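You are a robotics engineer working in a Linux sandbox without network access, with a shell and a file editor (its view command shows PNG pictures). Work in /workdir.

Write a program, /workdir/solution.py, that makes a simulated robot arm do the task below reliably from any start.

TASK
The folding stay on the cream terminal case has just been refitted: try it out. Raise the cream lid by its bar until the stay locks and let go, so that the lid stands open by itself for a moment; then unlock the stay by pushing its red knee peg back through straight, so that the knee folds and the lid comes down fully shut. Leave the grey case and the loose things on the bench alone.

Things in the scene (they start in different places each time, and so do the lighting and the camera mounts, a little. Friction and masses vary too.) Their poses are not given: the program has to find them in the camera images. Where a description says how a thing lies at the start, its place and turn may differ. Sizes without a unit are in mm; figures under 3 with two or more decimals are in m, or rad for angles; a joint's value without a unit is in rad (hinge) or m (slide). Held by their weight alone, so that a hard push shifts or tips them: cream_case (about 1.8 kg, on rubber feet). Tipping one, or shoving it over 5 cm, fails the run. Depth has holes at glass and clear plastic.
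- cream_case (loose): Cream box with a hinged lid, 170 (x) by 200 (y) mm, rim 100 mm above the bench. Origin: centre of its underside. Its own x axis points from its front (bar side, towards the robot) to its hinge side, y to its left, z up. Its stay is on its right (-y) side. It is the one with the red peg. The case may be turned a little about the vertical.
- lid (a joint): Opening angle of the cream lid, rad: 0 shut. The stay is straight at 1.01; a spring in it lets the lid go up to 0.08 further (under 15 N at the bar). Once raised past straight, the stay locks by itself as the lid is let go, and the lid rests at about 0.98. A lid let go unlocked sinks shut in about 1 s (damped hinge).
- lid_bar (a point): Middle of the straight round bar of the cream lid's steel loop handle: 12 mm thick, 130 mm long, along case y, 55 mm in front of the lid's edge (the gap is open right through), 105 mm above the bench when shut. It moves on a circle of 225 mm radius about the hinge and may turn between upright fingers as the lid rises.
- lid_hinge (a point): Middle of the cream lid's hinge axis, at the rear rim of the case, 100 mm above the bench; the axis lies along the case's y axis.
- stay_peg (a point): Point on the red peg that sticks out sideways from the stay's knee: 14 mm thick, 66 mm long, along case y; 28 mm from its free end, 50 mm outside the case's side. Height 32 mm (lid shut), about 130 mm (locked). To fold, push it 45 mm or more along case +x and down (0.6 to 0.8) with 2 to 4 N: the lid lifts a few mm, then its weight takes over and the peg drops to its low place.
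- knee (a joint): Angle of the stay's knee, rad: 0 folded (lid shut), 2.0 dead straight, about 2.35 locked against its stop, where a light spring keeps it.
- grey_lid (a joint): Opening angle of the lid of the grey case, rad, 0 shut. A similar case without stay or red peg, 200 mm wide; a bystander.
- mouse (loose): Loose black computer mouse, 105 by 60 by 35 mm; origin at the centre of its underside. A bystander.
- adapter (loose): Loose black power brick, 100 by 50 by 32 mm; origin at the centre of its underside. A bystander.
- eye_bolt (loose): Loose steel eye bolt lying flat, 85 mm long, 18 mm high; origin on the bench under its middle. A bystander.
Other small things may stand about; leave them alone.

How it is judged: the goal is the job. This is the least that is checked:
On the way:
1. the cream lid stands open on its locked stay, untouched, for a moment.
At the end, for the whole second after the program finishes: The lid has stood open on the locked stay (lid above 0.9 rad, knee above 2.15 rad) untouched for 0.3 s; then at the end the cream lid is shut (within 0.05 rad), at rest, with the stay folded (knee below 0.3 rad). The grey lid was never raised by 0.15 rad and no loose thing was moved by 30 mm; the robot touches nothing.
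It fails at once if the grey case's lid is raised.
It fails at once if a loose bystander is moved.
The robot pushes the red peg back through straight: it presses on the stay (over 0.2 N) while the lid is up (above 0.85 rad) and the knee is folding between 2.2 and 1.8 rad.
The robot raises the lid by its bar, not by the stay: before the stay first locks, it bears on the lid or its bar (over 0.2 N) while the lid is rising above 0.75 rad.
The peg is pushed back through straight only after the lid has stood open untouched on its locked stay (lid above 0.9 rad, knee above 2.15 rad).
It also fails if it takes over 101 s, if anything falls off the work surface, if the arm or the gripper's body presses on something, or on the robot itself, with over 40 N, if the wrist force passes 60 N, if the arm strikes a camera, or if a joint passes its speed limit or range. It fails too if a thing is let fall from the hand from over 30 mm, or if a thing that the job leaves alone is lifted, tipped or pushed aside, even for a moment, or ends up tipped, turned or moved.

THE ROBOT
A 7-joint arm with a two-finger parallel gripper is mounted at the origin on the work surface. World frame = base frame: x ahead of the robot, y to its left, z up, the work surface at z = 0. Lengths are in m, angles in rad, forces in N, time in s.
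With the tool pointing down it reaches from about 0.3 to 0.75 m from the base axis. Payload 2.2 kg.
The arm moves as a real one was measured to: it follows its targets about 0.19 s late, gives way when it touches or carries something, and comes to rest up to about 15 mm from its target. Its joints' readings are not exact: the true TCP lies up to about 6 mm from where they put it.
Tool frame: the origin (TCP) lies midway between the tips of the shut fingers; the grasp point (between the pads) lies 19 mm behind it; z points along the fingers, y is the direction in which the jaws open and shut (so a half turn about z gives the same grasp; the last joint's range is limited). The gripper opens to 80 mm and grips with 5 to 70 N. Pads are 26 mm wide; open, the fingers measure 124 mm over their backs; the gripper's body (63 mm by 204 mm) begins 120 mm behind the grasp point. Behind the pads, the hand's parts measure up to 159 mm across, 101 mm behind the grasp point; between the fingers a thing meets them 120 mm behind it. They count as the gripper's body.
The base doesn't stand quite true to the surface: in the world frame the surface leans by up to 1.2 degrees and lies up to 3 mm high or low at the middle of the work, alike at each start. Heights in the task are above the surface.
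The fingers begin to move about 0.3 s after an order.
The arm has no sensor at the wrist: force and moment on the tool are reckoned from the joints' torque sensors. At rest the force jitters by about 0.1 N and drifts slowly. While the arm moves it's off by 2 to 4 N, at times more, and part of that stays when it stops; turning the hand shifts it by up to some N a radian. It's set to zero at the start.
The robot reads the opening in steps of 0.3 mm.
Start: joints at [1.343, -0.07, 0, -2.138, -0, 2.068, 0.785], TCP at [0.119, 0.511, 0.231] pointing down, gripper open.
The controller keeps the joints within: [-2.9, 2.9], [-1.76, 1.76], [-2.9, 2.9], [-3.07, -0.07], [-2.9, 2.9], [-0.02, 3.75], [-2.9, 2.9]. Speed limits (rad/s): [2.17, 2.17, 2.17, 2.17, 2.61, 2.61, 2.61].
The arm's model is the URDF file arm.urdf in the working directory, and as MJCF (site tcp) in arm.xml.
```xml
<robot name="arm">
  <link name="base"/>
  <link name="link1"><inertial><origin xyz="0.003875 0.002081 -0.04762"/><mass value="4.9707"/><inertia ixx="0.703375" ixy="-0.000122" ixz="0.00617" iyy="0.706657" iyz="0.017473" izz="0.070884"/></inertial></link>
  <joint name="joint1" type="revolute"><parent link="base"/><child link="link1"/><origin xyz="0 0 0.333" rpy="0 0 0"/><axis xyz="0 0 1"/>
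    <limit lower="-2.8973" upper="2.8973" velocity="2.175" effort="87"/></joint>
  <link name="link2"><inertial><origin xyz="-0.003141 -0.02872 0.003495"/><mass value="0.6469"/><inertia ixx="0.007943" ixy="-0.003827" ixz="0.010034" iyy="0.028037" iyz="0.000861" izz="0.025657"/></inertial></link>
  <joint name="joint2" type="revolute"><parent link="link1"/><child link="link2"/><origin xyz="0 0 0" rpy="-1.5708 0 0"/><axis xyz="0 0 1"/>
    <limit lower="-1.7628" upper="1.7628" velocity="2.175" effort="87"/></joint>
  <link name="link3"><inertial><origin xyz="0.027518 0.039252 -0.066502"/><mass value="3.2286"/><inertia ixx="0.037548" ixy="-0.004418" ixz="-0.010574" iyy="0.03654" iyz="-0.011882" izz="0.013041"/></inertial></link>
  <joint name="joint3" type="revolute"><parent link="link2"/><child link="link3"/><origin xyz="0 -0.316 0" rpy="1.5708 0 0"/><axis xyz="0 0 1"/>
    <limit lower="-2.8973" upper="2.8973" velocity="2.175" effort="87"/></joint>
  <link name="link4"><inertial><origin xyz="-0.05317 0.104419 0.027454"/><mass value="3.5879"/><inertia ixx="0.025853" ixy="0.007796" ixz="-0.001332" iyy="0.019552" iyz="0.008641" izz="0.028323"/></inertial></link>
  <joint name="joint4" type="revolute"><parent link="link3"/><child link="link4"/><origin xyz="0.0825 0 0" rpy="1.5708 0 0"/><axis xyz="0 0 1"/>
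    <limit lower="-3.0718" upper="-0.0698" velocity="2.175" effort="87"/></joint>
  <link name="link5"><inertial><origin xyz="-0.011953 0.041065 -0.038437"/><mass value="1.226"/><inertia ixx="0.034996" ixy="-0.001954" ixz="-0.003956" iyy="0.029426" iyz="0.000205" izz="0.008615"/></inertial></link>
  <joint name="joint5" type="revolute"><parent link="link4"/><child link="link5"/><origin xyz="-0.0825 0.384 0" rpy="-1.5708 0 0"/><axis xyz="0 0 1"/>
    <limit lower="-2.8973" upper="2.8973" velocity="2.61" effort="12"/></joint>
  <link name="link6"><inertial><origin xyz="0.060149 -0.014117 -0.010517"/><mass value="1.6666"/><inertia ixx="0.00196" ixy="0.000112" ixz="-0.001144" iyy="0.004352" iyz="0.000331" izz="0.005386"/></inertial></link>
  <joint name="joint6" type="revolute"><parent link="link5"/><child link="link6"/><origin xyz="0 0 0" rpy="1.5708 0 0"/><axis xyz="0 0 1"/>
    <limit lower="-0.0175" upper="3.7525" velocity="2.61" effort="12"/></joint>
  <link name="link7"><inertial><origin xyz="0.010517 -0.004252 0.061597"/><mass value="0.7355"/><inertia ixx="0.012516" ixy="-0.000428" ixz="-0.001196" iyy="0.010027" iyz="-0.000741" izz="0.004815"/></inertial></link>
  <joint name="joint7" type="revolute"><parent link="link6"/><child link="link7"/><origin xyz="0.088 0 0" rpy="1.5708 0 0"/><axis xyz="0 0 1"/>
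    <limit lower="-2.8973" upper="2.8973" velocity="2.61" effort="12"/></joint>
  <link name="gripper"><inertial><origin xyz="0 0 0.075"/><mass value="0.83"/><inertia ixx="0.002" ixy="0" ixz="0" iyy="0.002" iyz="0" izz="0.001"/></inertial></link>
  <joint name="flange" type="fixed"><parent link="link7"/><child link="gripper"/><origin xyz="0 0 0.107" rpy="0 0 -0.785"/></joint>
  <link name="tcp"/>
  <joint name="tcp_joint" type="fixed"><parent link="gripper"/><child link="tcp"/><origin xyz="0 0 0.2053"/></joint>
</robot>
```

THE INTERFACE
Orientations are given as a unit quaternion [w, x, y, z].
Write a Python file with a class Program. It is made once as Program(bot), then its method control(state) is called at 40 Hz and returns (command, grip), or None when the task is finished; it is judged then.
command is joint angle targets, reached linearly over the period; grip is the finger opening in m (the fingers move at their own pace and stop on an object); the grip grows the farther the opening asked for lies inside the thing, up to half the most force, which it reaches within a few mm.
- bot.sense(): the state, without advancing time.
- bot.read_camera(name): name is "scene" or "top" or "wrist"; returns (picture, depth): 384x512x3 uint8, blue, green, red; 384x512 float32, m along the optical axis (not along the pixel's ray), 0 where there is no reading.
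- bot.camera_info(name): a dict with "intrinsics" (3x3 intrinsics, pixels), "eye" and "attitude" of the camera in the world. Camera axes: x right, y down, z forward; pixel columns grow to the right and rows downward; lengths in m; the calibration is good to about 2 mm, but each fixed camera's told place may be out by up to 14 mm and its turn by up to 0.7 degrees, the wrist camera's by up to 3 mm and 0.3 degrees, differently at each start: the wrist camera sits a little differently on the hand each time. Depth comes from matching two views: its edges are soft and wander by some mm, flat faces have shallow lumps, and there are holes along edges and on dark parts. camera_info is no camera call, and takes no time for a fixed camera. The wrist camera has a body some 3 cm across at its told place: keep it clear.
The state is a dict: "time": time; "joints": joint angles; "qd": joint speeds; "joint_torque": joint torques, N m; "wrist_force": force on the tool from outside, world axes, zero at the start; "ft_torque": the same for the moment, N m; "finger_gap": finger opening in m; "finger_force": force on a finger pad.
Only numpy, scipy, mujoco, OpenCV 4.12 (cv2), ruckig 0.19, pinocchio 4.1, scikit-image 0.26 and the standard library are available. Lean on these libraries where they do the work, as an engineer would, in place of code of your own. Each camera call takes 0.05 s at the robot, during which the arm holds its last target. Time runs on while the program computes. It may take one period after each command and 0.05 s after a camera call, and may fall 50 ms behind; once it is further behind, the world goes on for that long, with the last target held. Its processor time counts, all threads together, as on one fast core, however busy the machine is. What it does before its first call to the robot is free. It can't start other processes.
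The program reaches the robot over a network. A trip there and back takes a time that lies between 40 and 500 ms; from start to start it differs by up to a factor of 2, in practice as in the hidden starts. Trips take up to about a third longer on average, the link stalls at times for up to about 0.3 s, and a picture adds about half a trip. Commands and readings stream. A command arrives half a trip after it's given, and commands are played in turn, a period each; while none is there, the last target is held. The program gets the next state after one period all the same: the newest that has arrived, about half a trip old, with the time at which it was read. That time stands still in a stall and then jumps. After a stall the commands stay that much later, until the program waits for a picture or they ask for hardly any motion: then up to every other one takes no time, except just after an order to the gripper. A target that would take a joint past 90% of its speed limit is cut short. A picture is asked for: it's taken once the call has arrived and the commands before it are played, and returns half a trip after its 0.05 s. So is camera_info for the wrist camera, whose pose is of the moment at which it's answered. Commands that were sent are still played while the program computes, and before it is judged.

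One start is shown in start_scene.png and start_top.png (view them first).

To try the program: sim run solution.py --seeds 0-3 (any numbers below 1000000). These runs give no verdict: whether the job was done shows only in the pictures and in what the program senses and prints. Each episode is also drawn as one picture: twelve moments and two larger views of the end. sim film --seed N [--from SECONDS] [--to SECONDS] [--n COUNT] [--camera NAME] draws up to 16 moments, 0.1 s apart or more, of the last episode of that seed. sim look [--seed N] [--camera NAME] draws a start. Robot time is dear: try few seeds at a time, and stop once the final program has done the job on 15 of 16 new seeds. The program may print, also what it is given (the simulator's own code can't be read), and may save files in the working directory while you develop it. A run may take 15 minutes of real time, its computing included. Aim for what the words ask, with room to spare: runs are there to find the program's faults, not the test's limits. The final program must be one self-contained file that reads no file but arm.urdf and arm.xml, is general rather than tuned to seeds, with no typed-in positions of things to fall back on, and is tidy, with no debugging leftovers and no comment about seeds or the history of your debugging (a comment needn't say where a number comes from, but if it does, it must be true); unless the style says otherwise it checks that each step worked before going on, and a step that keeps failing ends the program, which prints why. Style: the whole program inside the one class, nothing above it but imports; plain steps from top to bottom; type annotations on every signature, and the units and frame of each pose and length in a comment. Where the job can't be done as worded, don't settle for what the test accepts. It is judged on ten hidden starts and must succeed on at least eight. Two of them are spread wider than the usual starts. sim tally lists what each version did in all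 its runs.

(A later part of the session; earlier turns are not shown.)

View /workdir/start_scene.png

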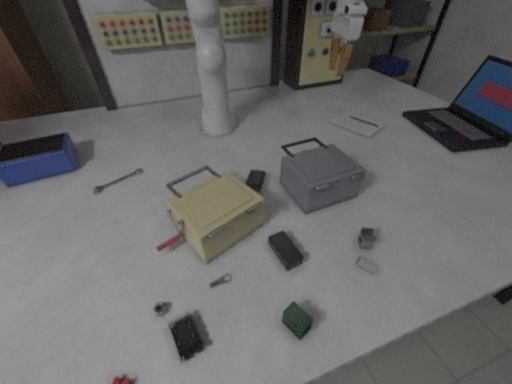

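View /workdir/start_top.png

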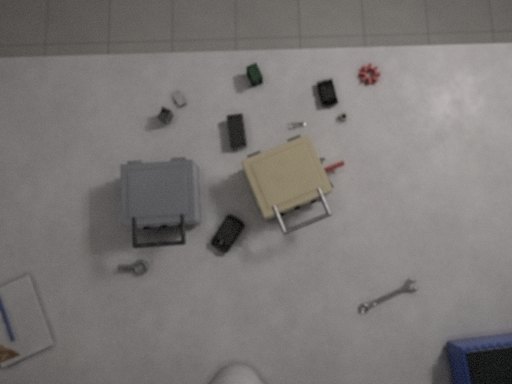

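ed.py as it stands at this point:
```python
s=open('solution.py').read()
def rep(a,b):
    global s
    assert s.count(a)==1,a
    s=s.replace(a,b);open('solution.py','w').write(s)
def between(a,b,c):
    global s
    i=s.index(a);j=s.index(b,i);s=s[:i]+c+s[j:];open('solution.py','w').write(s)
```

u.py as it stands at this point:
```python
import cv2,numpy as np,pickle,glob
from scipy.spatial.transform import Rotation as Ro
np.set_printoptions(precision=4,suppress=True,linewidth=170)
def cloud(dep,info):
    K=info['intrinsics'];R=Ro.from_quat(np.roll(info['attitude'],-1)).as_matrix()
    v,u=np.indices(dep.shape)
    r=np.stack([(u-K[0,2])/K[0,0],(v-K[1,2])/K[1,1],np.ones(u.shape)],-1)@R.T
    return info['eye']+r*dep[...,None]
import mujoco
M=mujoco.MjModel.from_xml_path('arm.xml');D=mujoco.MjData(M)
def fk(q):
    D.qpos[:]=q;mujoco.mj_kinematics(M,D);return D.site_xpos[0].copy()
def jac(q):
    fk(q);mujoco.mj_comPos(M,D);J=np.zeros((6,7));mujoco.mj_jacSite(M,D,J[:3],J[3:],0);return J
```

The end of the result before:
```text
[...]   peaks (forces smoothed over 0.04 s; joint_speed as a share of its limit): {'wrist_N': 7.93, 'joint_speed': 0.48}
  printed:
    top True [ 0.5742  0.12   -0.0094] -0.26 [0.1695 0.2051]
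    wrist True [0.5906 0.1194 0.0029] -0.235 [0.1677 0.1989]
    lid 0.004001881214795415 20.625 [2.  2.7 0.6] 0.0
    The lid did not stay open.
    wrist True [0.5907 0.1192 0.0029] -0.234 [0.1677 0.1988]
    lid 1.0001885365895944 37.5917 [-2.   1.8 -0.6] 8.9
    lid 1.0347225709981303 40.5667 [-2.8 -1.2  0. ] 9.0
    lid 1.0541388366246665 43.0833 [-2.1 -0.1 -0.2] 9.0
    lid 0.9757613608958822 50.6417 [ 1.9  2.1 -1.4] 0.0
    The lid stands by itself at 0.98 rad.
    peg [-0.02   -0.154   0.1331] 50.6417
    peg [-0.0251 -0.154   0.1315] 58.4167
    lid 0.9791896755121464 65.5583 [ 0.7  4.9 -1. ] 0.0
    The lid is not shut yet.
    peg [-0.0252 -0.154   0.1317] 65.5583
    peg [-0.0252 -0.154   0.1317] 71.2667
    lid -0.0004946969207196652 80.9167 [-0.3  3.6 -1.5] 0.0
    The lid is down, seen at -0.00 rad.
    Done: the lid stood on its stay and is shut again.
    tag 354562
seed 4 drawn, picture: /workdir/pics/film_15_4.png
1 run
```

```bash
cd /workdir; (cat solution.py devtail.py; echo "    LEANS=((1.0,0.27),)") > dev.py; sim run dev.py --seeds 115; (cat solution.py devtail.py; echo "    LEANS=((-0.15,0.45),)") > dev.py; sim run dev.py --seeds 139; cat solution.py; awk 'length>120' solution.py
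```

```text
seed 115: ran (56.28 s, 0.21 s of it while the program computed)
  peaks (forces smoothed over 0.04 s; joint_speed as a share of its limit): {'wrist_N': 3.92, 'joint_speed': 0.39}
  printed:
    top True [ 0.5574 -0.284  -0.0075] 0.165 [0.1681 0.2024]
    wrist True [ 0.5685 -0.2904 -0.0037] 0.176 [0.167  0.1978]
    lid 1.0004121611504069 21.275 [-0.2 -1.9  0.5] 9.0
    lid 1.0233115683929264 24.3167 [-1.8 -1.1  0.1] 9.0
    lid 1.0384753972459526 26.8583 [-3.4 -0.8 -0.5] 9.0
    lid 0.981245972036628 34.4417 [ 0.2  0.9 -0.7] 0.0
    The lid stands by itself at 0.98 rad.
    peg [-0.0224 -0.154   0.1331] 34.4417
    peg [-0.0248 -0.154   0.1311] 42.675
    lid 0.00467660506338781 53.5333 [ 0.9  0.5 -0. ] 0.0
    The lid is down, seen at 0.00 rad.
    Done: the lid stood on its stay and is shut again.
    tag 350465
seed 115 drawn, picture: /workdir/pics/film_16_115.png
1 run
seed 139: ran (49.93 s, 0.23 s of it while the program computed)
  peaks (forces smoothed over 0.04 s; joint_speed as a share of its limit): {'wrist_N': 7.43, 'joint_speed': 0.43}
  printed:
    top True [0.4941 0.2218 0.0053] -0.162 [0.1656 0.2045]
    wrist True [0.4958 0.2355 0.0067] -0.154 [0.168  0.1995]
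    lid 0.9945971490881427 17.0667 [-1.8 -0.  -0.8] 9.0
    lid 1.022121230702184 19.9167 [-3.9 -0.8 -1.3] 9.1
    lid 1.036312561803766 22.15 [-4.3 -0.4 -1.9] 9.1
    lid 0.9760426996824112 29.3417 [-0.3  1.7 -1.7] 0.0
    The lid stands by itself at 0.98 rad.
    peg [-0.0194 -0.154   0.1333] 29.3417
    peg [-0.0265 -0.154   0.1328] 36.9667
    lid 0.012127974280364974 47.3083 [ 3.9 -1.  -2.6] 0.0
    The lid is down, seen at 0.01 rad.
    Done: the lid stood on its stay and is shut again.
    tag 398752
seed 139 drawn, picture: /workdir/pics/film_17_139.png
1 run
from typing import Any, Callable, Generator, Iterator, Optional

import cv2
import mujoco
import numpy as np
import ruckig
from scipy.optimize import least_squares
from scipy.spatial.transform import Rotation, Slerp


class Program:
    """Raise the cream lid onto its stay, let go, then fold the stay by its red peg.

    Units are m, rad, s and N. Frames:
      world: the robot's base frame.
      case:  origin under the middle of the cream case, x from bar to hinge, y left, z up.
      tool:  origin at the TCP, z along the fingers, y along the jaws' travel.
    A hand pose is the TCP's position and the tool's attitude (a rotation matrix).
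    Every step is a generator that yields once per control period.
    """

    PERIOD = 0.025  # s

    # The case: positions and lengths in m, case frame; lid angles in rad.
    LID_SIZE = np.array([0.170, 0.200])
    LID_TOP = 0.108
    HINGE = np.array([0.085, 0.0, 0.100])
    BAR_SHUT = np.array([-0.140, 0.0, 0.105])
    PEG_Y = -0.154
    PEG_RADIUS = 0.007
    PUSH_DIRECTION = np.array([0.6, 0.0, -0.8])
    PUSH_LENGTH = 0.050
    LID_RESTING = 0.98
    LID_PAST_STRAIGHT = 1.025

    # The hand: attitudes in the case frame; lengths in m, tool frame.
    UPRIGHT = np.array([[0.0, 1.0, 0.0], [1.0, 0.0, 0.0], [0.0, 0.0, -1.0]])  # jaws across the bar
    PEERING = Rotation.from_euler("x", -0.15).as_matrix() @ UPRIGHT  # turned a little towards the stay
    # For the push the hand leans towards case -x and, to clear the lid, case -y: rad, best first.
    LEANS = ((0.45, 0.45), (0.6, 0.4), (0.3, 0.45), (0.75, 0.35), (0.15, 0.45), (0.9, 0.3), (0.0, 0.45),
             (1.0, 0.27), (-0.15, 0.45), (1.1, 0.22))
    GRASP_DEPTH = 0.019
    JAWS_OPEN = 0.080
    JAWS_AROUND_BAR = 0.040
    JAWS_ON_BAR = 0.0095  # a light grip, in which the bar can turn

    # The servo, approximately: it is soft and its joints stick, so targets must lead the path.
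    JOINT_STIFFNESS = np.diag([40.0, 30.0, 50.0, 25.0, 35.0, 25.0, 10.0])  # N m/rad
    TOOL_STIFFNESS = np.diag([200.0] * 3 + [3.0] * 3)  # N/m, N m/rad
    JOINT_FRICTION = np.array([0.6, 0.5, 0.7, 0.7, 0.7, 0.8, 0.19])  # N m
    JOINT_SAG = np.array([0.0, -0.4, 0.0, 0.85, 0.0, 0.07, 0.0])  # N m
    JOINT_SPEED = 1.0  # rad/s
    TURN_SPEED = 0.6  # rad/s, of the hand
    FORCE_LIMIT = 22.0  # N

    def __init__(self, bot: Any) -> None:
        self.model = mujoco.MjModel.from_xml_path("arm.xml")
        self.data = mujoco.MjData(self.model)
        self.bot = bot
        self.state = bot.sense()
        self.joints = np.array(self.state["joints"])  # rad: where the arm is meant to be
        self.heading = np.zeros(7)  # -1..1: the way in which each joint last turned
        self.trim = np.zeros(3)  # m, case frame: correction added to the TCP's goals
        self.grip = self.JAWS_OPEN  # m
        self.case_origin = np.zeros(3)  # m, world frame; set from the pictures
        self.case_axes = np.eye(3)  # case frame to world frame; set from the pictures
        self.steps = self.job()

    def control(self, state: dict) -> Optional[tuple[np.ndarray, float]]:
        self.state = state
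        try:
            next(self.steps)
        except StopIteration:
            return None
        except RuntimeError as reason:
            print(f"Gave up: {reason}.")
            return None
        return self.servo_target(), self.grip

    # ---- The job ----

    def job(self) -> Iterator[None]:
        yield from self.find_case()
        yield from self.stand_lid_open()
        yield from self.fold_stay()
        print("Done: the lid stood on its stay and is shut again.")

    def find_case(self) -> Iterator[None]:
        """Place the case roughly with the top camera, then finely with the wrist camera."""
        if not any(self.locate_case("top") for _ in range(3)):
            raise RuntimeError("the top camera shows no cream case")
        yield from self.look_down_on_case()

    def look_down_on_case(self) -> Iterator[None]:
        for y in (-0.03, -0.04, -0.02):  # m, case frame
            yield from self.swing(np.array([-0.05, y, 0.36]), self.PEERING)
            yield from self.rest()
            if self.locate_case("wrist"):
                return
        raise RuntimeError("the wrist camera shows no cream case with its bar")

    def stand_lid_open(self) -> Iterator[None]:
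        for extra in (0.0, 0.02):  # rad
            yield from self.grasp_bar()
            yield from self.raise_lid(self.LID_PAST_STRAIGHT + extra)
            yield from self.let_go()
            angle = self.measure_lid()
            if angle is not None and angle > 0.9:
                print(f"The lid stands by itself at {angle:.2f} rad.")
                return
            if angle is None or angle > 0.1:
                raise RuntimeError("the lid is seen neither standing nor shut")
            print("The lid did not stay open.")
            yield from self.look_down_on_case()
        raise RuntimeError("the stay does not lock")

    def grasp_bar(self) -> Iterator[None]:
        at_bar = self.tcp_on_bar(0.0)  # m, case frame
        above_bar = at_bar + [0.0, 0.0, 0.045]
        for _ in range(3):
            self.grip = self.JAWS_AROUND_BAR
            yield from self.line(above_bar, self.UPRIGHT, 0.20)
            yield from self.settle(above_bar, self.UPRIGHT, 0.005)
            yield from self.line(at_bar, self.UPRIGHT, 0.06)
            yield from self.settle(at_bar, self.UPRIGHT, 0.002)
            yield from self.set_jaws(self.JAWS_ON_BAR)
            if self.holds_bar():
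                # Closing has drawn the hand onto the bar, which tells the case's x better than a picture.
                tcp, attitude = self.hand_pose(self.state["joints"])
                shift = (tcp - self.GRASP_DEPTH * attitude[:, 2] - self.BAR_SHUT)[0]  # m, case frame
                self.case_origin = self.case_origin + shift * self.case_axes[:, 0]
                yield from self.line(at_bar, self.UPRIGHT, 0.03)
                return
            yield from self.set_jaws(self.JAWS_AROUND_BAR)
            yield from self.line(above_bar, self.UPRIGHT, 0.10)
        raise RuntimeError("the fingers do not close on the bar")

    def raise_lid(self, goal: float) -> Iterator[None]:
        """Carry the bar round the hinge until the lid passes goal (rad), then ease it onto the stay."""
        asked = goal  # rad; the arm gives way under the load, so the lid stays below this
        yield from self.arc(0.0, asked, 0.05)
        for _ in range(5):
            yield from self.rest()
            angle = self.measure_lid()
            if angle is None or not self.holds_bar():
                print("The lid is out of sight or the bar has slipped from the fingers.")
                return
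            if angle > goal or asked > goal + 0.11:
                break
            step = min(goal - angle + 0.02, 0.05)  # rad
            yield from self.arc(asked, asked + step, 0.02)
            asked += step
        yield from self.arc(asked, self.LID_RESTING + 0.01, 0.02)

    def let_go(self) -> Iterator[None]:
        """Free the bar and withdraw to where the wrist camera sees the lid and the peg."""
        yield from self.set_jaws(self.JAWS_OPEN)
        self.trim = np.zeros(3)
        clear = self.tcp_on_bar(self.LID_RESTING) + [0.0, 0.0, 0.06]  # m, case frame
        yield from self.line(clear, self.UPRIGHT, 0.12)
        yield from self.line(clear + [0.0, -0.10, 0.0], self.PEERING, 0.20)
        yield from self.rest()

    def fold_stay(self) -> Iterator[None]:
        for extra in (0.0, 0.005, 0.010):  # m
            yield from self.push_peg(self.PUSH_LENGTH + extra)
            angle = self.measure_lid()
            if angle is not None and abs(angle) < 0.04:
                print(f"The lid is down, seen at {angle:.2f} rad.")
                return
            print("The lid is not shut yet.")
        raise RuntimeError("the lid does not come down")

    def push_peg(self, length: float) -> Iterator[None]:
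        """Push the peg by length (m) with the edge of the shut fingertips. Positions: m, case frame."""
        self.trim = np.zeros(3)
        viewpoint, attitude = self.plan_push(self.find_peg())
        yield from self.set_jaws(0.0)
        yield from self.line(viewpoint, attitude, 0.12)
        yield from self.rest()
        contact = self.find_peg() - self.PEG_RADIUS * self.PUSH_DIRECTION
        ready = contact - 0.018 * self.PUSH_DIRECTION
        yield from self.line(ready, attitude, 0.06)
        yield from self.settle(ready, attitude, 0.003)
        yield from self.line(contact + length * self.PUSH_DIRECTION, attitude, 0.03)
        yield from self.wait(1.0)
        yield from self.line(viewpoint, attitude, 0.12)
        yield from self.rest()

    def plan_push(self, peg: np.ndarray) -> tuple[np.ndarray, np.ndarray]:
        """A leaning hand pose aimed at the peg, with reach to spare for the push: m, case frame."""
        for pitch, roll in self.LEANS:
            attitude = Rotation.from_euler("YX", [-pitch, np.pi + roll]).as_matrix()
            viewpoint = peg - attitude @ [0.012, 0.0, 0.075]  # the peg shows just above the fingertips
            approach = self.straight_path(viewpoint, attitude)
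            poses = [approach(share) for share in np.linspace(0.1, 1.0, 10)]
            if self.can_reach(poses + [(peg + self.PUSH_LENGTH * self.PUSH_DIRECTION, attitude)]):
                return viewpoint, attitude
        raise RuntimeError("the peg is out of the arm's reach")

    # ---- The bar ----

    def tcp_on_bar(self, angle: float) -> np.ndarray:
        """TCP (m, case frame) of the upright hand that holds the bar at a lid angle (rad)."""
        bar = self.HINGE + Rotation.from_euler("y", angle).apply(self.BAR_SHUT - self.HINGE)
        return bar - [0.0, 0.0, self.GRASP_DEPTH]

    def holds_bar(self) -> bool:
        return 0.005 < self.state["finger_gap"] < 0.016 and self.state["finger_force"] > 2.0

    # ---- Seeing ----

    def look(self, camera: str) -> tuple[np.ndarray, np.ndarray, np.ndarray, np.ndarray]:
        """Return Lab colours, points (NaN without depth), pixel rays and the eye: m, world frame."""
        picture, depth = self.bot.read_camera(camera)
        info = self.bot.camera_info(camera)
        turn = Rotation.from_quat(np.roll(info["attitude"], -1)).as_matrix()
        rows, columns = np.indices(depth.shape)
        rays = np.dstack([columns, rows, np.ones(depth.shape)]) @ (turn @ np.linalg.inv(info["intrinsics"])).T
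        points = info["eye"] + rays * np.where(depth > 0, depth, np.nan)[..., None]
        lab = cv2.cvtColor(cv2.GaussianBlur(picture.astype(np.float32) / 255, (3, 3), 0), cv2.COLOR_BGR2Lab)
        return lab, points, rays, np.asarray(info["eye"])

    @staticmethod
    def is_cream(lab: np.ndarray) -> np.ndarray:
        return (lab[..., 2] > 8) & (np.abs(lab[..., 1]) < 0.4 * lab[..., 2])

    @staticmethod
    def is_red(lab: np.ndarray) -> np.ndarray:
        return (lab[..., 1] > 12) & (lab[..., 1] > lab[..., 2])

    @staticmethod
    def largest_patch(mask: np.ndarray) -> np.ndarray:
        cleaned = cv2.morphologyEx(mask.astype(np.uint8), cv2.MORPH_OPEN, np.ones((3, 3), np.uint8))
        count, labels, stats, _ = cv2.connectedComponentsWithStats(cleaned)
        return labels == (1 + np.argmax(stats[1:, cv2.CC_STAT_AREA]) if count > 1 else -1)

    @staticmethod
    def fit_plane(points: np.ndarray) -> tuple[np.ndarray, np.ndarray]:
        """Return a point on the plane (m) and its upward normal, in the points' frame."""
        for _ in range(5):
            middle = points.mean(axis=0)
            normal = np.linalg.eigh(np.cov(points.T))[1][:, 0]
            miss = np.abs((points - middle) @ normal)
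            points = points[miss <= 3 * np.median(miss)]
        return middle, normal * np.sign(normal[2])

    def locate_case(self, camera: str) -> bool:
        """Set the case frame from the outline of the shut lid; False if it is not plainly seen."""
        lab, points, rays, eye = self.look(camera)
        low = (np.abs(points[..., 2]) < 0.03) & (np.hypot(points[..., 0], points[..., 1]) < 0.9)
        if low.sum() < 2000:
            return False
        bench, up = self.fit_plane(points[low][::10])  # m, world frame
        height = (points - bench) @ up  # m above the bench
        at_lid_height = np.abs(height - self.LID_TOP) < 0.015
        core = self.largest_patch(self.is_cream(lab) & at_lid_height)
        if core.sum() < 1000:
            return False

        # Colour has sharper edges than depth: cast the colour outline onto the lid's plane.
        halfway = (np.median(lab[core, 2]) + np.median(lab[low, 2])) / 2
        near = cv2.dilate(core.astype(np.uint8), np.ones((7, 7), np.uint8)) > 0
        lid = self.largest_patch(near & (lab[..., 2] > halfway))
        contour = cv2.findContours(lid.astype(np.uint8), cv2.RETR_EXTERNAL, cv2.CHAIN_APPROX_NONE)[0][0]
        pixels = contour[:, 0, ::-1]
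        pixels = pixels[np.all((pixels > 0) & (pixels < np.array(lid.shape) - 1), axis=1)]
        edge_rays = rays[pixels[:, 0], pixels[:, 1]]
        outline = eye + edge_rays * (((bench - eye) @ up + self.LID_TOP) / (edge_rays @ up))[:, None]
        level = Rotation.align_vectors([up], [[0.0, 0.0, 1.0]])[0].as_matrix()
        centre, yaw, size = self.fit_lid_outline(((outline - bench) @ level)[:, :2])
        origin = bench + level @ [*centre, 0.0]  # m, world frame
        axes = level @ Rotation.from_euler("z", yaw).as_matrix()
        if axes[:, 0] @ origin < 0:  # the bar's side faces the robot
            axes = axes * [-1.0, -1.0, 1.0]

        from_bar = (points[at_lid_height] - origin) @ axes - self.BAR_SHUT  # m, case frame
        bar_seen = np.all(np.abs(from_bar) < [0.012, 0.05, 0.015], axis=1).sum() > 100
        if np.abs(size - self.LID_SIZE).max() > 0.025 or (camera == "wrist" and not bar_seen):
            return False
        self.case_origin, self.case_axes = origin, axes
        return True

    def fit_lid_outline(self, outline: np.ndarray) -> tuple[np.ndarray, float, np.ndarray]:
        """Return centre (m), direction of the short side (rad) and size (m), in the outline's frame."""
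        def misses(guess: np.ndarray) -> np.ndarray:
            local = (outline - guess[:2]) @ Rotation.from_euler("z", guess[2]).as_matrix()[:2, :2]
            return np.concatenate([(np.abs(local) - guess[3:] / 2).max(axis=1), guess[3:] - self.LID_SIZE])

        centre, _, degrees = cv2.minAreaRect(outline.astype(np.float32))
        fits = [least_squares(misses, [*centre, yaw, *self.LID_SIZE], loss="soft_l1", f_scale=0.001)
                for yaw in np.radians([degrees, degrees + 90])]
        best = min(fits, key=lambda fit: fit.cost).x
        return best[:2], float(best[2]), best[3:]

    def look_at_case(self) -> tuple[np.ndarray, np.ndarray, np.ndarray]:
        """Return the wrist camera's Lab colours, points and pixel rays (m, case frame)."""
        lab, points, rays, _ = self.look("wrist")
        return lab, (points - self.case_origin) @ self.case_axes, rays @ self.case_axes

    def measure_lid(self) -> Optional[float]:
        """The lid's angle (rad) from the slope of its top, or None if it is not seen."""
        for _ in range(2):
            lab, points, _ = self.look_at_case()
            x, y, z = np.moveaxis(points - self.HINGE, -1, 0)  # m from the hinge, case frame
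            lid = self.largest_patch(self.is_cream(lab) & (np.abs(y) < 0.09) & (np.hypot(x, z) < 0.16) & (z > 0))
            if lid.sum() > 500:
                normal = self.fit_plane(points[lid][::4])[1]
                return float(np.arctan2(normal[0], normal[2]))
        return None

    def find_peg(self) -> np.ndarray:
        """The point to push on the raised peg's axis (m, case frame)."""
        for _ in range(3):
            lab, points, rays = self.look_at_case()
            x, y, z = np.moveaxis(points, -1, 0)
            beside_case = (np.abs(x) < 0.085) & (np.abs(y - self.PEG_Y) < 0.025) & (z > 0.08) & (z < 0.17)
            peg = self.largest_patch(self.is_red(lab) & beside_case)
            if peg.sum() > 40:
                surface = np.array([np.median(x[peg]), self.PEG_Y, np.median(z[peg])])
                sight = rays[peg].mean(axis=0) * [1.0, 0.0, 1.0]
                return surface + 0.85 * self.PEG_RADIUS * sight / np.linalg.norm(sight)
        raise RuntimeError("the red peg is not to be seen on the raised stay")

    # ---- Moving ----

    def swing(self, tcp: np.ndarray, attitude: np.ndarray) -> Iterator[None]:
        """Move in joint space to a hand pose (m, case frame)."""
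        start, end = self.joints, self.solve(tcp, attitude, self.joints)
        yield from self.follow(lambda share: start + share * (end - start),
                               np.abs(end - start).max() / self.JOINT_SPEED)

    def line(self, tcp: np.ndarray, attitude: np.ndarray, speed: float) -> Iterator[None]:
        """Move straight to a hand pose (m, case frame) at a speed (m/s)."""
        path = self.straight_path(tcp + self.trim, attitude)
        start, start_attitude = path(0.0)
        distance = np.linalg.norm(tcp + self.trim - start)  # m
        angle = Rotation.from_matrix(attitude @ start_attitude.T).magnitude()  # rad
        yield from self.follow(lambda share: self.solve(*path(share), self.joints),
                               max(distance / speed, angle / self.TURN_SPEED))

    def straight_path(self, tcp: np.ndarray, attitude: np.ndarray) -> Callable[[float], tuple[np.ndarray, np.ndarray]]:
        """Map a share 0..1 to the hand poses from the present one to the one given (m, case frame)."""
        start, start_attitude = self.hand_pose(self.joints)
        turn = Slerp([0.0, 1.0], Rotation.from_matrix([start_attitude, attitude]))
        return lambda share: (start + share * (tcp - start), turn(share).as_matrix())

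    def arc(self, start: float, end: float, speed: float) -> Iterator[None]:
        """Follow the bar's circle between two lid angles (rad) at a speed (m/s)."""
        def joints_at(share: float) -> np.ndarray:
            return self.solve(self.tcp_on_bar(start + share * (end - start)) + self.trim, self.UPRIGHT, self.joints)

        yield from self.follow(joints_at, abs(end - start) * np.linalg.norm(self.BAR_SHUT - self.HINGE) / speed)

    def settle(self, tcp: np.ndarray, attitude: np.ndarray, tolerance: float) -> Iterator[None]:
        """Trim the goal until the measured TCP rests within tolerance (m) of tcp (m, case frame)."""
        for tries_left in (3, 2, 1, 0):
            yield from self.rest()
            miss = tcp - self.hand_pose(self.state["joints"])[0]
            if np.linalg.norm(miss) < (tolerance if tries_left else 0.008):
                return
            if not tries_left or np.linalg.norm(miss) > 0.025:
                raise RuntimeError(f"the hand stays {1000 * np.linalg.norm(miss):.0f} mm from its goal")
            self.trim = self.trim + 0.8 * miss
            yield from self.line(tcp, attitude, 0.05)

    def follow(self, joints_at: Callable[[float], np.ndarray], cruise_time: float) -> Iterator[None]:
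        """Run smoothly along a path (share 0..1 to joints, rad) that takes cruise_time (s) at full speed."""
        pace = 1.0 / max(cruise_time, 0.1)  # 1/s
        ramp = np.clip(cruise_time, 0.1, 0.5)  # s
        request, timing = ruckig.InputParameter(1), ruckig.Trajectory(1)
        request.current_position, request.target_position = [0.0], [1.0]
        request.max_velocity, request.max_acceleration = [pace], [pace / ramp]
        request.max_jerk = [4 * pace / ramp**2]
        ruckig.Ruckig(1).calculate(request, timing)
        for moment in np.arange(self.PERIOD, timing.duration + self.PERIOD, self.PERIOD):
            goal = joints_at(float(np.clip(timing.at_time(min(moment, timing.duration))[0][0], 0, 1)))
            periods = 1 + int(np.abs(goal - self.joints).max() / (1.2 * self.JOINT_SPEED * self.PERIOD))
            for joints in np.linspace(self.joints, goal, periods + 1)[1:]:
                if np.linalg.norm(self.state["wrist_force"]) > self.FORCE_LIMIT:
                    raise RuntimeError("the hand has run into something")
                self.heading = np.clip(self.heading + np.clip((joints - self.joints) / 0.003, -0.3, 0.3), -1, 1)
                self.joints = joints
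                yield

    def set_jaws(self, opening: float) -> Iterator[None]:
        """Ask for a finger opening (m) and wait until the fingers have had time to get there."""
        self.grip = opening
        yield from self.wait(0.8)
        yield from self.rest()

    def rest(self) -> Iterator[None]:
        """Wait until the commands under way have been played and the arm has stopped."""
        yield from self.wait(0.2)
        self.bot.camera_info("wrist")  # answered only after the commands sent before it
        played = self.bot.sense()["time"]  # s
        while self.state["time"] < played + 1.5:
            yield
            if self.state["time"] > played and np.abs(self.state["qd"]).max() < 0.008:
                return

    def wait(self, seconds: float) -> Iterator[None]:
        for _ in range(round(seconds / self.PERIOD)):
            yield

    # ---- Kinematics ----

    def kinematics(self, joints: np.ndarray) -> tuple[np.ndarray, np.ndarray, np.ndarray]:
        """TCP (m), attitude and Jacobian in the world frame at the joint angles (rad)."""
        self.data.qpos[:] = joints
        mujoco.mj_kinematics(self.model, self.data)
        mujoco.mj_comPos(self.model, self.data)
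        site, jacobian = self.data.site("tcp"), np.zeros((6, 7))
        mujoco.mj_jacSite(self.model, self.data, jacobian[:3], jacobian[3:], site.id)
        return site.xpos.copy(), site.xmat.reshape(3, 3).copy(), jacobian

    def hand_pose(self, joints: np.ndarray) -> tuple[np.ndarray, np.ndarray]:
        """TCP (m) and attitude in the case frame at the joint angles (rad)."""
        tcp, attitude, _ = self.kinematics(joints)
        return (tcp - self.case_origin) @ self.case_axes, self.case_axes.T @ attitude

    def solve(self, tcp: np.ndarray, attitude: np.ndarray, joints: np.ndarray) -> np.ndarray:
        """Joint angles (rad), near those given, for a hand pose (m, case frame)."""
        goal, goal_attitude = self.case_origin + self.case_axes @ tcp, self.case_axes @ attitude  # world frame
        lower, upper = self.model.jnt_range[:, 0] + 0.08, self.model.jnt_range[:, 1] - 0.08  # rad
        for _ in range(200):
            now, now_attitude, jacobian = self.kinematics(joints)
            miss = np.concatenate([goal - now, Rotation.from_matrix(goal_attitude @ now_attitude.T).as_rotvec()])
            if np.linalg.norm(miss) < 1e-5:
                return joints
            # A joint takes less of the motion near the end of its range, and the elbow is kept up.
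            freedom = np.clip(np.minimum(joints - lower, upper - joints) / 0.3, 0.2, 1.0)
            freedom[2] *= 0.1
            step = freedom * np.linalg.lstsq(jacobian * freedom, miss, rcond=1e-4)[0]
            joints = np.clip(joints + step / max(1.0, np.abs(step).max() / 0.1), lower, upper)
        raise RuntimeError("the case is out of the arm's reach")

    def can_reach(self, poses: list[tuple[np.ndarray, np.ndarray]]) -> bool:
        """Whether the hand can take these poses (m, case frame) in turn, the elbow well within its range."""
        joints = self.joints
        for tcp, attitude in poses:
            try:
                joints = self.solve(tcp, attitude, joints)
            except RuntimeError:
                return False
            if not -2.9 < joints[3] < -0.65:
                return False
        return True

    def servo_target(self) -> np.ndarray:
        """Joint targets (rad) that lead the wanted angles by enough to overcome friction and sag."""
        jacobian = self.kinematics(self.joints)[2]
        stiffness = self.JOINT_STIFFNESS + jacobian.T @ self.TOOL_STIFFNESS @ jacobian
        return self.joints + np.linalg.solve(stiffness, self.JOINT_FRICTION * self.heading + self.JOINT_SAG)
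```

```bash
cd /workdir; python3 - <<'E'
from ed import *
rep("Callable, Generator, Iterator","Callable, Iterator")
rep('''        return (lab[..., 2] > 8) & (''','''        """Yellowish pixels; the threshold follows lightness, so that shaded faces count too."""
        return (lab[..., 2] > 0.12 * (lab[..., 0] + 16)) & (''')
rep("above_bar = at_bar + [0.0, 0.0, 0.045]","above_bar = at_bar + [0.0, 0.0, 0.045]  # m, case frame")
rep('''    def look_down_on_case(self) -> Iterator[None]:
''','''    def look_down_on_case(self) -> Iterator[None]:
        """Refine the case frame with the wrist camera from above the shut lid."""
''')
rep('''    def stand_lid_open(self) -> Iterator[None]:
''','''    def stand_lid_open(self) -> Iterator[None]:
        """Raise the lid, let go, and see that it stands; if it sinks, try once more a little higher."""
''')
rep('''    def grasp_bar(self) -> Iterator[None]:
''','''    def grasp_bar(self) -> Iterator[None]:
        """Take the shut lid's bar from above. Speeds: m/s; tolerances: m."""
''')
rep('''    def fold_stay(self) -> Iterator[None]:
''','''    def fold_stay(self) -> Iterator[None]:
        """Push the peg through straight and see that the lid shuts; if not, push a little further."""
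''')
rep('''        outline = eye + edge_rays * (((bench - eye) @ up + self.LID_TOP) / (edge_rays @ up))[:, None]
''','''        edge_depths = ((bench - eye) @ up + self.LID_TOP) / (edge_rays @ up)  # m along the optical axis
        outline = eye + edge_rays * edge_depths[:, None]  # m, world frame
''')
rep("np.moveaxis(points, -1, 0)\n","np.moveaxis(points, -1, 0)  # m, case frame\n")
from u import *
from solution import Program as P
for f in sorted(glob.glob('data/run*')):
    log,pics,o,C=pickle.load(open(f,'rb'));a=[];b=[]
    for c,lab,pts,eye,i in pics[1:]:
        lab=lab.astype('f4');p=(pts-o)@C;x,y,z=np.moveaxis(p-P.HINGE,-1,0)
        m=P.largest_patch(P.is_cream(lab)&(abs(y)<.09)&(np.hypot(x,z)<.16)&(z>0))
        if m.sum()>500:
            n=P.fit_plane(p[m][::4])[1];a.append('%d/%.2f/%.2f'%(m.sum(),np.median(lab[m,2]/(lab[m,0]+16)),np.arctan2(n[0],n[2])))
        m=P.is_red(lab)&(abs(y+.154)<.025)&(z>-.02)&(z<.07)
        if m.sum():b.append('%d/%.0f'%(m.sum(),np.median(lab[m,1])))
    print(*a,'| peg',*b)
E
sim run solution.py --seeds 2000-2007
```

```text
19085/0.22/0.00 12431/0.20/1.00 11907/0.19/1.02 11559/0.18/1.04 10114/0.20/0.98 10058/0.20/0.98 11246/0.24/0.98 16398/0.22/0.00 | peg 339/25 329/25 863/28
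19843/0.21/0.00 14669/0.19/0.95 13209/0.18/0.99 12973/0.18/1.01 12536/0.18/1.03 10586/0.18/0.98 10563/0.18/0.98 551/0.16/0.99 16042/0.22/0.01 | peg 391/25 369/25 779/32 8/20
20827/0.21/0.00 19112/0.22/0.00 19296/0.22/0.00 12698/0.20/1.00 11859/0.19/1.03 11361/0.19/1.05 10191/0.21/0.98 10177/0.21/0.97 511/0.20/0.97 17444/0.23/0.00 | peg 409/31 412/30 875/35 870/34 899/34 899/34 909/34
20110/0.23/0.00 14693/0.22/0.95 13336/0.21/0.99 12843/0.21/1.01 12613/0.20/1.02 10178/0.21/0.98 10211/0.21/0.98 8421/0.19/0.98 18071/0.24/-0.00 | peg 403/26 398/26 850/30
18294/0.22/0.01 14309/0.22/0.94 12907/0.21/0.99 12483/0.21/1.01 12354/0.21/1.02 10170/0.22/0.98 10203/0.22/0.98 4874/0.19/0.98 17764/0.23/0.00 | peg 383/21 376/21 896/32
19909/0.22/0.00 13196/0.21/0.99 12349/0.21/1.02 11902/0.21/1.04 10092/0.22/0.98 10103/0.22/0.98 728/0.17/0.99 16580/0.23/0.01 | peg 371/24 403/24 866/30
17827/0.22/0.00 13098/0.20/1.00 12601/0.19/1.03 10233/0.20/0.98 10188/0.20/0.98 516/0.19/0.98 17078/0.22/0.01 | peg 339/20 341/20 779/23
19272/0.23/0.00 12693/0.19/1.00 12034/0.18/1.02 11652/0.18/1.04 10048/0.19/0.98 10030/0.19/0.98 17131/0.23/0.01 | peg 367/30 352/30 932/35
20217/0.23/0.00 13525/0.21/0.99 12885/0.21/1.02 12494/0.21/1.04 10069/0.22/0.98 10179/0.22/0.97 13523/0.23/0.99 18900/0.23/0.01 | peg 403/28 403/28 926/34
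seed 2000: ran (48.38 s, 0.13 s of it while the program computed)
  peaks (forces smoothed over 0.04 s; joint_speed as a share of its limit): {'wrist_N': 7.9, 'joint_speed': 0.48}
  printed:
    The lid stands by itself at 0.98 rad.
    The lid is down, seen at 0.01 rad.
    Done: the lid stood on its stay and is shut again.
seed 2001: ran (51.88 s, 0.13 s of it while the program computed)
  peaks (forces smoothed over 0.04 s; joint_speed as a share of its limit): {'wrist_N': 4.67, 'joint_speed': 0.4}
  printed:
    The lid stands by itself at 0.98 rad.
    The lid is down, seen at 0.01 rad.
    Done: the lid stood on its stay and is shut again.
seed 2002: ran (53.76 s, 0.13 s of it while the program computed)
  peaks (forces smoothed over 0.04 s; joint_speed as a share of its limit): {'wrist_N': 6.54, 'joint_speed': 0.47}
  printed:
    The lid stands by itself at 0.98 rad.
    The lid is down, seen at 0.01 rad.
    Done: the lid stood on its stay and is shut again.
seed 2003: ran (58.88 s, 0.13 s of it while the program computed)
  peaks (forces smoothed over 0.04 s; joint_speed as a share of its limit): {'wrist_N': 4.68, 'joint_speed': 0.39}
  printed:
    The lid stands by itself at 0.98 rad.
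    The lid is down, seen at 0.00 rad.
    Done: the lid stood on its stay and is shut again.
seed 2004: ran (49.12 s, 0.12 s of it while the program computed)
  peaks (forces smoothed over 0.04 s; joint_speed as a share of its limit): {'wrist_N': 4.79, 'joint_speed': 0.42}
  printed:
    The lid stands by itself at 0.98 rad.
    The lid is down, seen at 0.00 rad.
    Done: the lid stood on its stay and is shut again.
seed 2005: ran (52.34 s, 0.12 s of it while the program computed)
  peaks (forces smoothed over 0.04 s; joint_speed as a share of its limit): {'wrist_N': 9.78, 'joint_speed': 0.38}
  printed:
    The lid stands by itself at 0.98 rad.
    The lid is down, seen at 0.01 rad.
    Done: the lid stood on its stay and is shut again.
seed 2006: ran (47.43 s, 0.12 s of it while the program computed)
  peaks (forces smoothed over 0.04 s; joint_speed as a share of its limit): {'wrist_N': 4.66, 'joint_speed': 0.39}
  printed:
    The lid stands by itself at 0.98 rad.
    The lid is down, seen at 0.01 rad.
    Done: the lid stood on its stay and is shut again.
seed 2007: ran (53.7 s, 0.13 s of it while the program computed)
  peaks (forces smoothed over 0.04 s; joint_speed as a share of its limit): {'wrist_N': 6.37, 'joint_speed': 0.39}
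  printed:
    The lid stands by itself at 0.98 rad.
    The lid is down, seen at 0.01 rad.
    Done: the lid stood on its stay and is shut again.
seed 2000 drawn, picture: /workdir/pics/film_25_2000.png
seed 2001 drawn, picture: /workdir/pics/film_25_2001.png
seed 2002 drawn, picture: /workdir/pics/film_25_2002.png
seed 2003 drawn, picture: /workdir/pics/film_25_2003.png
seed 2004 drawn, picture: /workdir/pics/film_25_2004.png
seed 2005 drawn, picture: /workdir/pics/film_25_2005.png
seed 2006 drawn, picture: /workdir/pics/film_25_2006.png
seed 2007 drawn, picture: /workdir/pics/film_25_2007.png
8 run
```

```bash
cd /workdir; sim run solution.py --seeds 2008-2015 | grep -v drawn; sim tally | tail -3; sim film --seed 2005 --from 10 --to 50 --n 16 --camera scene | tee f.txt; cp $(awk '/picture/{print $NF}' f.txt) m2.png
python3 -c "
from u import *
I=[]
for s in range(2000,2016):
    im=cv2.imread(glob.glob('pics/film_*_%d.png'%s)[0]);I.append(np.hstack([im[450:675,:300],cv2.resize(im[675:,:600],(300,225))]))
I+=[I[0]*0]*2
cv2.imwrite('m.png',np.vstack([np.hstack(I[i:i+3]) for i in range(0,18,3)]))"
```

View /workdir/m.png

View /workdir/m2.png

```text
seed 2008: ran (48.23 s, 0.14 s of it while the program computed)
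  peaks (forces smoothed over 0.04 s; joint_speed as a share of its limit): {'wrist_N': 5.42, 'joint_speed': 0.46}
  printed:
    The lid stands by itself at 0.98 rad.
    The lid is down, seen at 0.01 rad.
    Done: the lid stood on its stay and is shut again.
seed 2009: ran (48.79 s, 0.14 s of it while the program computed)
  peaks (forces smoothed over 0.04 s; joint_speed as a share of its limit): {'wrist_N': 8.53, 'joint_speed': 0.39}
  printed:
    The lid stands by itself at 0.98 rad.
    The lid is down, seen at 0.01 rad.
    Done: the lid stood on its stay and is shut again.
seed 2010: ran (52.09 s, 0.13 s of it while the program computed)
  peaks (forces smoothed over 0.04 s; joint_speed as a share of its limit): {'wrist_N': 6.29, 'joint_speed': 0.39}
  printed:
    The lid stands by itself at 0.98 rad.
    The lid is down, seen at 0.00 rad.
    Done: the lid stood on its stay and is shut again.
seed 2011: ran (48.36 s, 0.13 s of it while the program computed)
  peaks (forces smoothed over 0.04 s; joint_speed as a share of its limit): {'wrist_N': 8.85, 'joint_speed': 0.45}
  printed:
    The lid stands by itself at 0.98 rad.
    The lid is down, seen at 0.01 rad.
    Done: the lid stood on its stay and is shut again.
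seed 2012: ran (48.7 s, 0.12 s of it while the program computed)
  peaks (forces smoothed over 0.04 s; joint_speed as a share of its limit): {'wrist_N': 6.53, 'joint_speed': 0.44}
  printed:
    The lid stands by itself at 0.98 rad.
    The lid is down, seen at 0.00 rad.
    Done: the lid stood on its stay and is shut again.
seed 2013: ran (58.26 s, 0.12 s of it while the program computed)
  peaks (forces smoothed over 0.04 s; joint_speed as a share of its limit): {'wrist_N': 4.66, 'joint_speed': 0.39}
  printed:
    The lid stands by itself at 0.98 rad.
    The lid is down, seen at 0.01 rad.
    Done: the lid stood on its stay and is shut again.
seed 2014: ran (53.64 s, 0.12 s of it while the program computed)
  peaks (forces smoothed over 0.04 s; joint_speed as a share of its limit): {'wrist_N': 7.64, 'joint_speed': 0.39}
  printed:
    The lid stands by itself at 0.98 rad.
    The lid is down, seen at 0.01 rad.
    Done: the lid stood on its stay and is shut again.
seed 2015: ran (55.33 s, 0.13 s of it while the program computed)
  peaks (forces smoothed over 0.04 s; joint_speed as a share of its limit): {'wrist_N': 3.92, 'joint_speed': 0.39}
  printed:
    The lid stands by itself at 0.98 rad.
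    The lid is down, seen at 0.01 rad.
    Done: the lid stood on its stay and is shut again.
8 run
version 7, dev.py: 1 runs, on seeds 115; peak wrist force 4 N, highest fall 0 mm, largest shift of a thing to be left alone 0 mm
version 8, dev.py: 1 runs, on seeds 139; peak wrist force 7 N, highest fall 0 mm, largest shift of a thing to be left alone 0 mm
version 9, solution.py as it stands: 16 runs, on seeds 2000-2015; peak wrist force 10 N, highest fall 0 mm, largest shift of a thing to be left alone 0 mm
picture: /workdir/pics/part_1_2005.png
```

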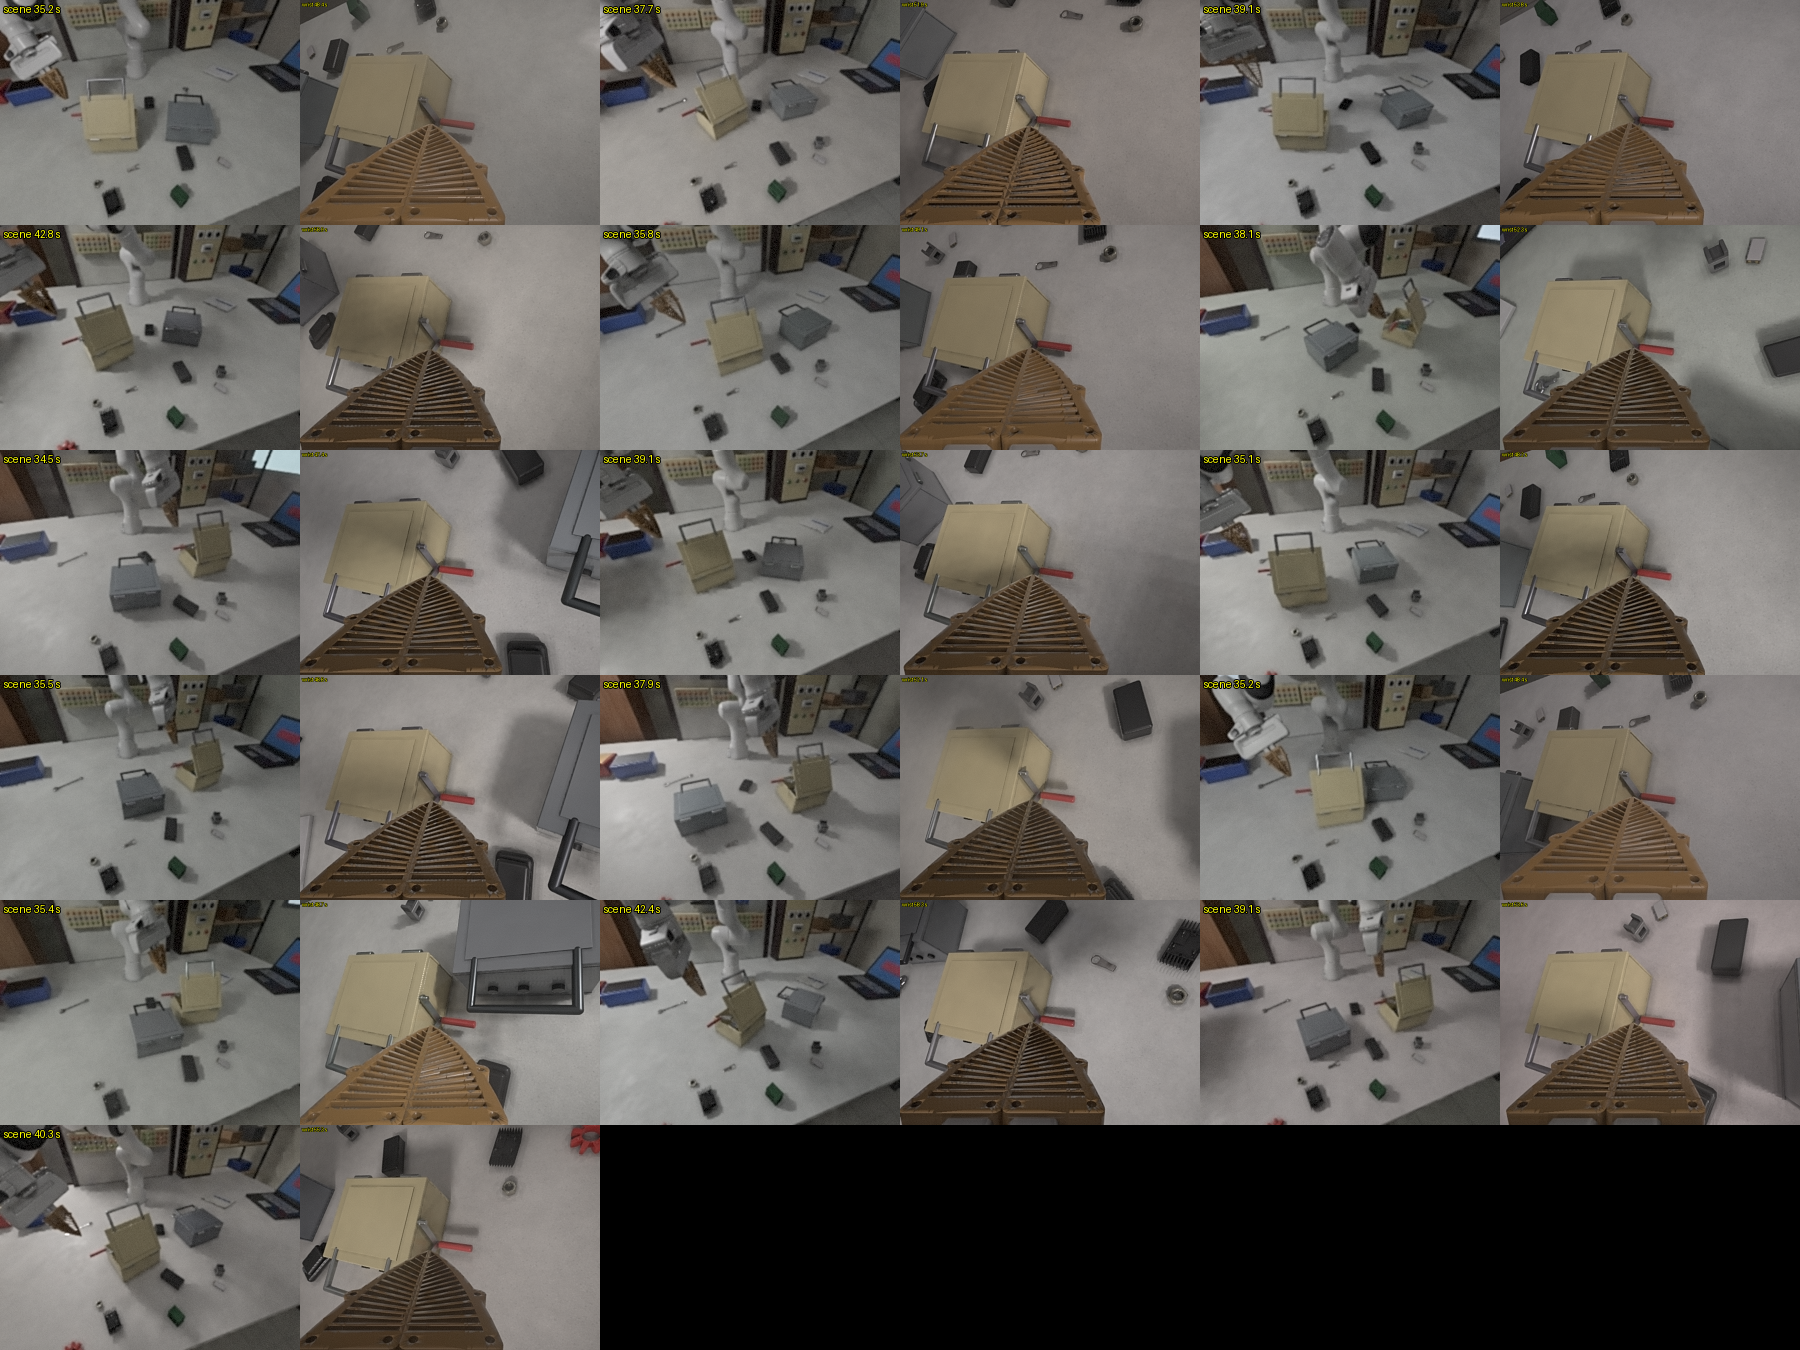

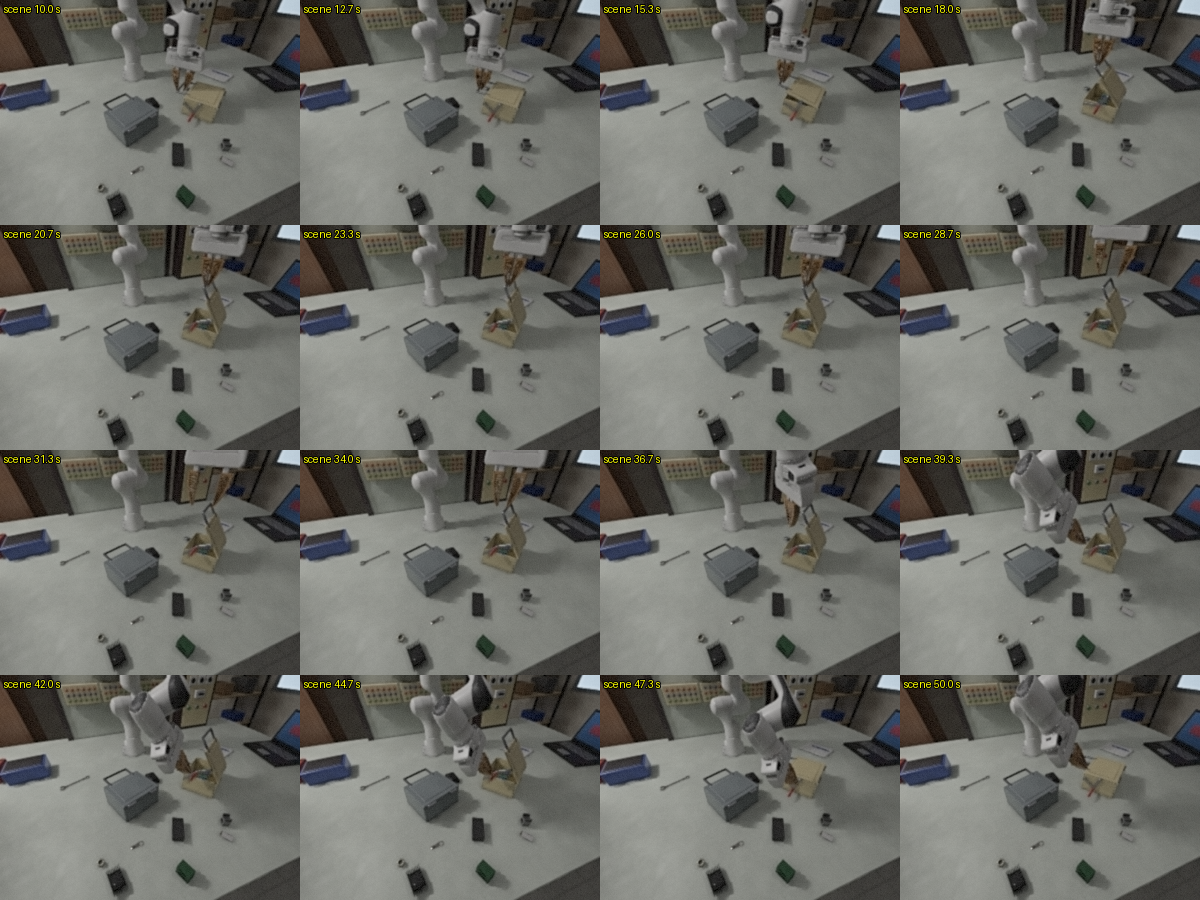

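```bash
cd /workdir; sim film --seed 2012 --from 41 --to 46 --n 12 --camera wrist | tee f.txt; cp $(awk '/picture/{print $NF}' f.txt) m2.png; sim tally | tail -1
```

View /workdir/m2.png

```text
picture: /workdir/pics/part_2_2012.png
version 9, solution.py as it stands: 16 runs, on seeds 2000-2015; peak wrist force 10 N, highest fall 0 mm, largest shift of a thing to be left alone 0 mm
```

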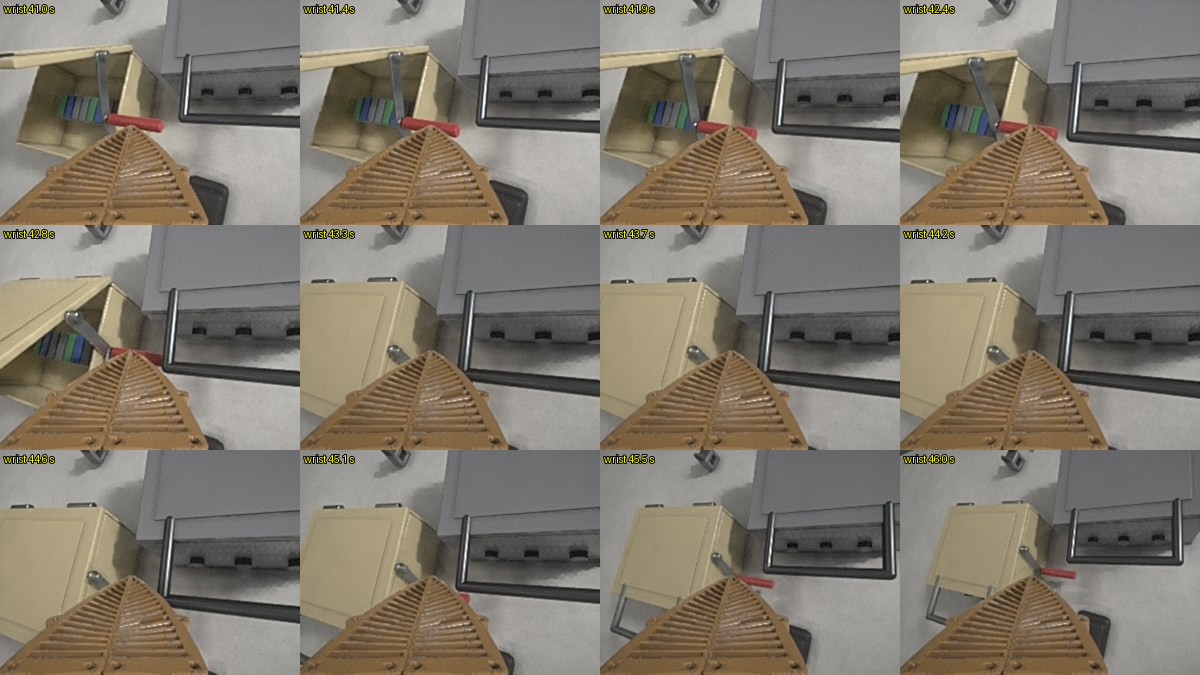

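```bash
cd /workdir; rm -rf cap.py probe.py fit.py reach.py ed.py dev.py devtail.py show.py u.py looks.txt f.txt m.png m2.png data __pycache__; ls; sim tally
```

```text
arm.urdf
arm.xml
pics
solution.py
start_scene.png
start_top.png
version 1, cap.py: 4 runs, on seeds 0-3; peak wrist force 0 N, highest fall 0 mm, largest shift of a thing to be left alone 0 mm
version 2, probe.py: 2 runs, on seeds 1-2; peak wrist force 1 N, highest fall 0 mm, largest shift of a thing to be left alone 0 mm
version 3, dev.py: 1 runs, on seeds 1; peak wrist force 4 N, highest fall 0 mm, largest shift of a thing to be left alone 0 mm
version 4, dev.py: 4 runs, on seeds 102,115,130-131; peak wrist force 11 N, highest fall 0 mm, largest shift of a thing to be left alone 0 mm
version 5, dev.py: 3 runs, on seeds 116,129-130; peak wrist force 10 N, highest fall 0 mm, largest shift of a thing to be left alone 0 mm
version 6, dev.py: 1 runs, on seeds 4; peak wrist force 8 N, highest fall 0 mm, largest shift of a thing to be left alone 0 mm
version 7, dev.py: 1 runs, on seeds 115; peak wrist force 4 N, highest fall 0 mm, largest shift of a thing to be left alone 0 mm
version 8, dev.py: 1 runs, on seeds 139; peak wrist force 7 N, highest fall 0 mm, largest shift of a thing to be left alone 0 mm
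version 9, solution.py as it stands: 16 runs, on seeds 2000-2015; peak wrist force 10 N, highest fall 0 mm, largest shift of a thing to be left alone 0 mm
```

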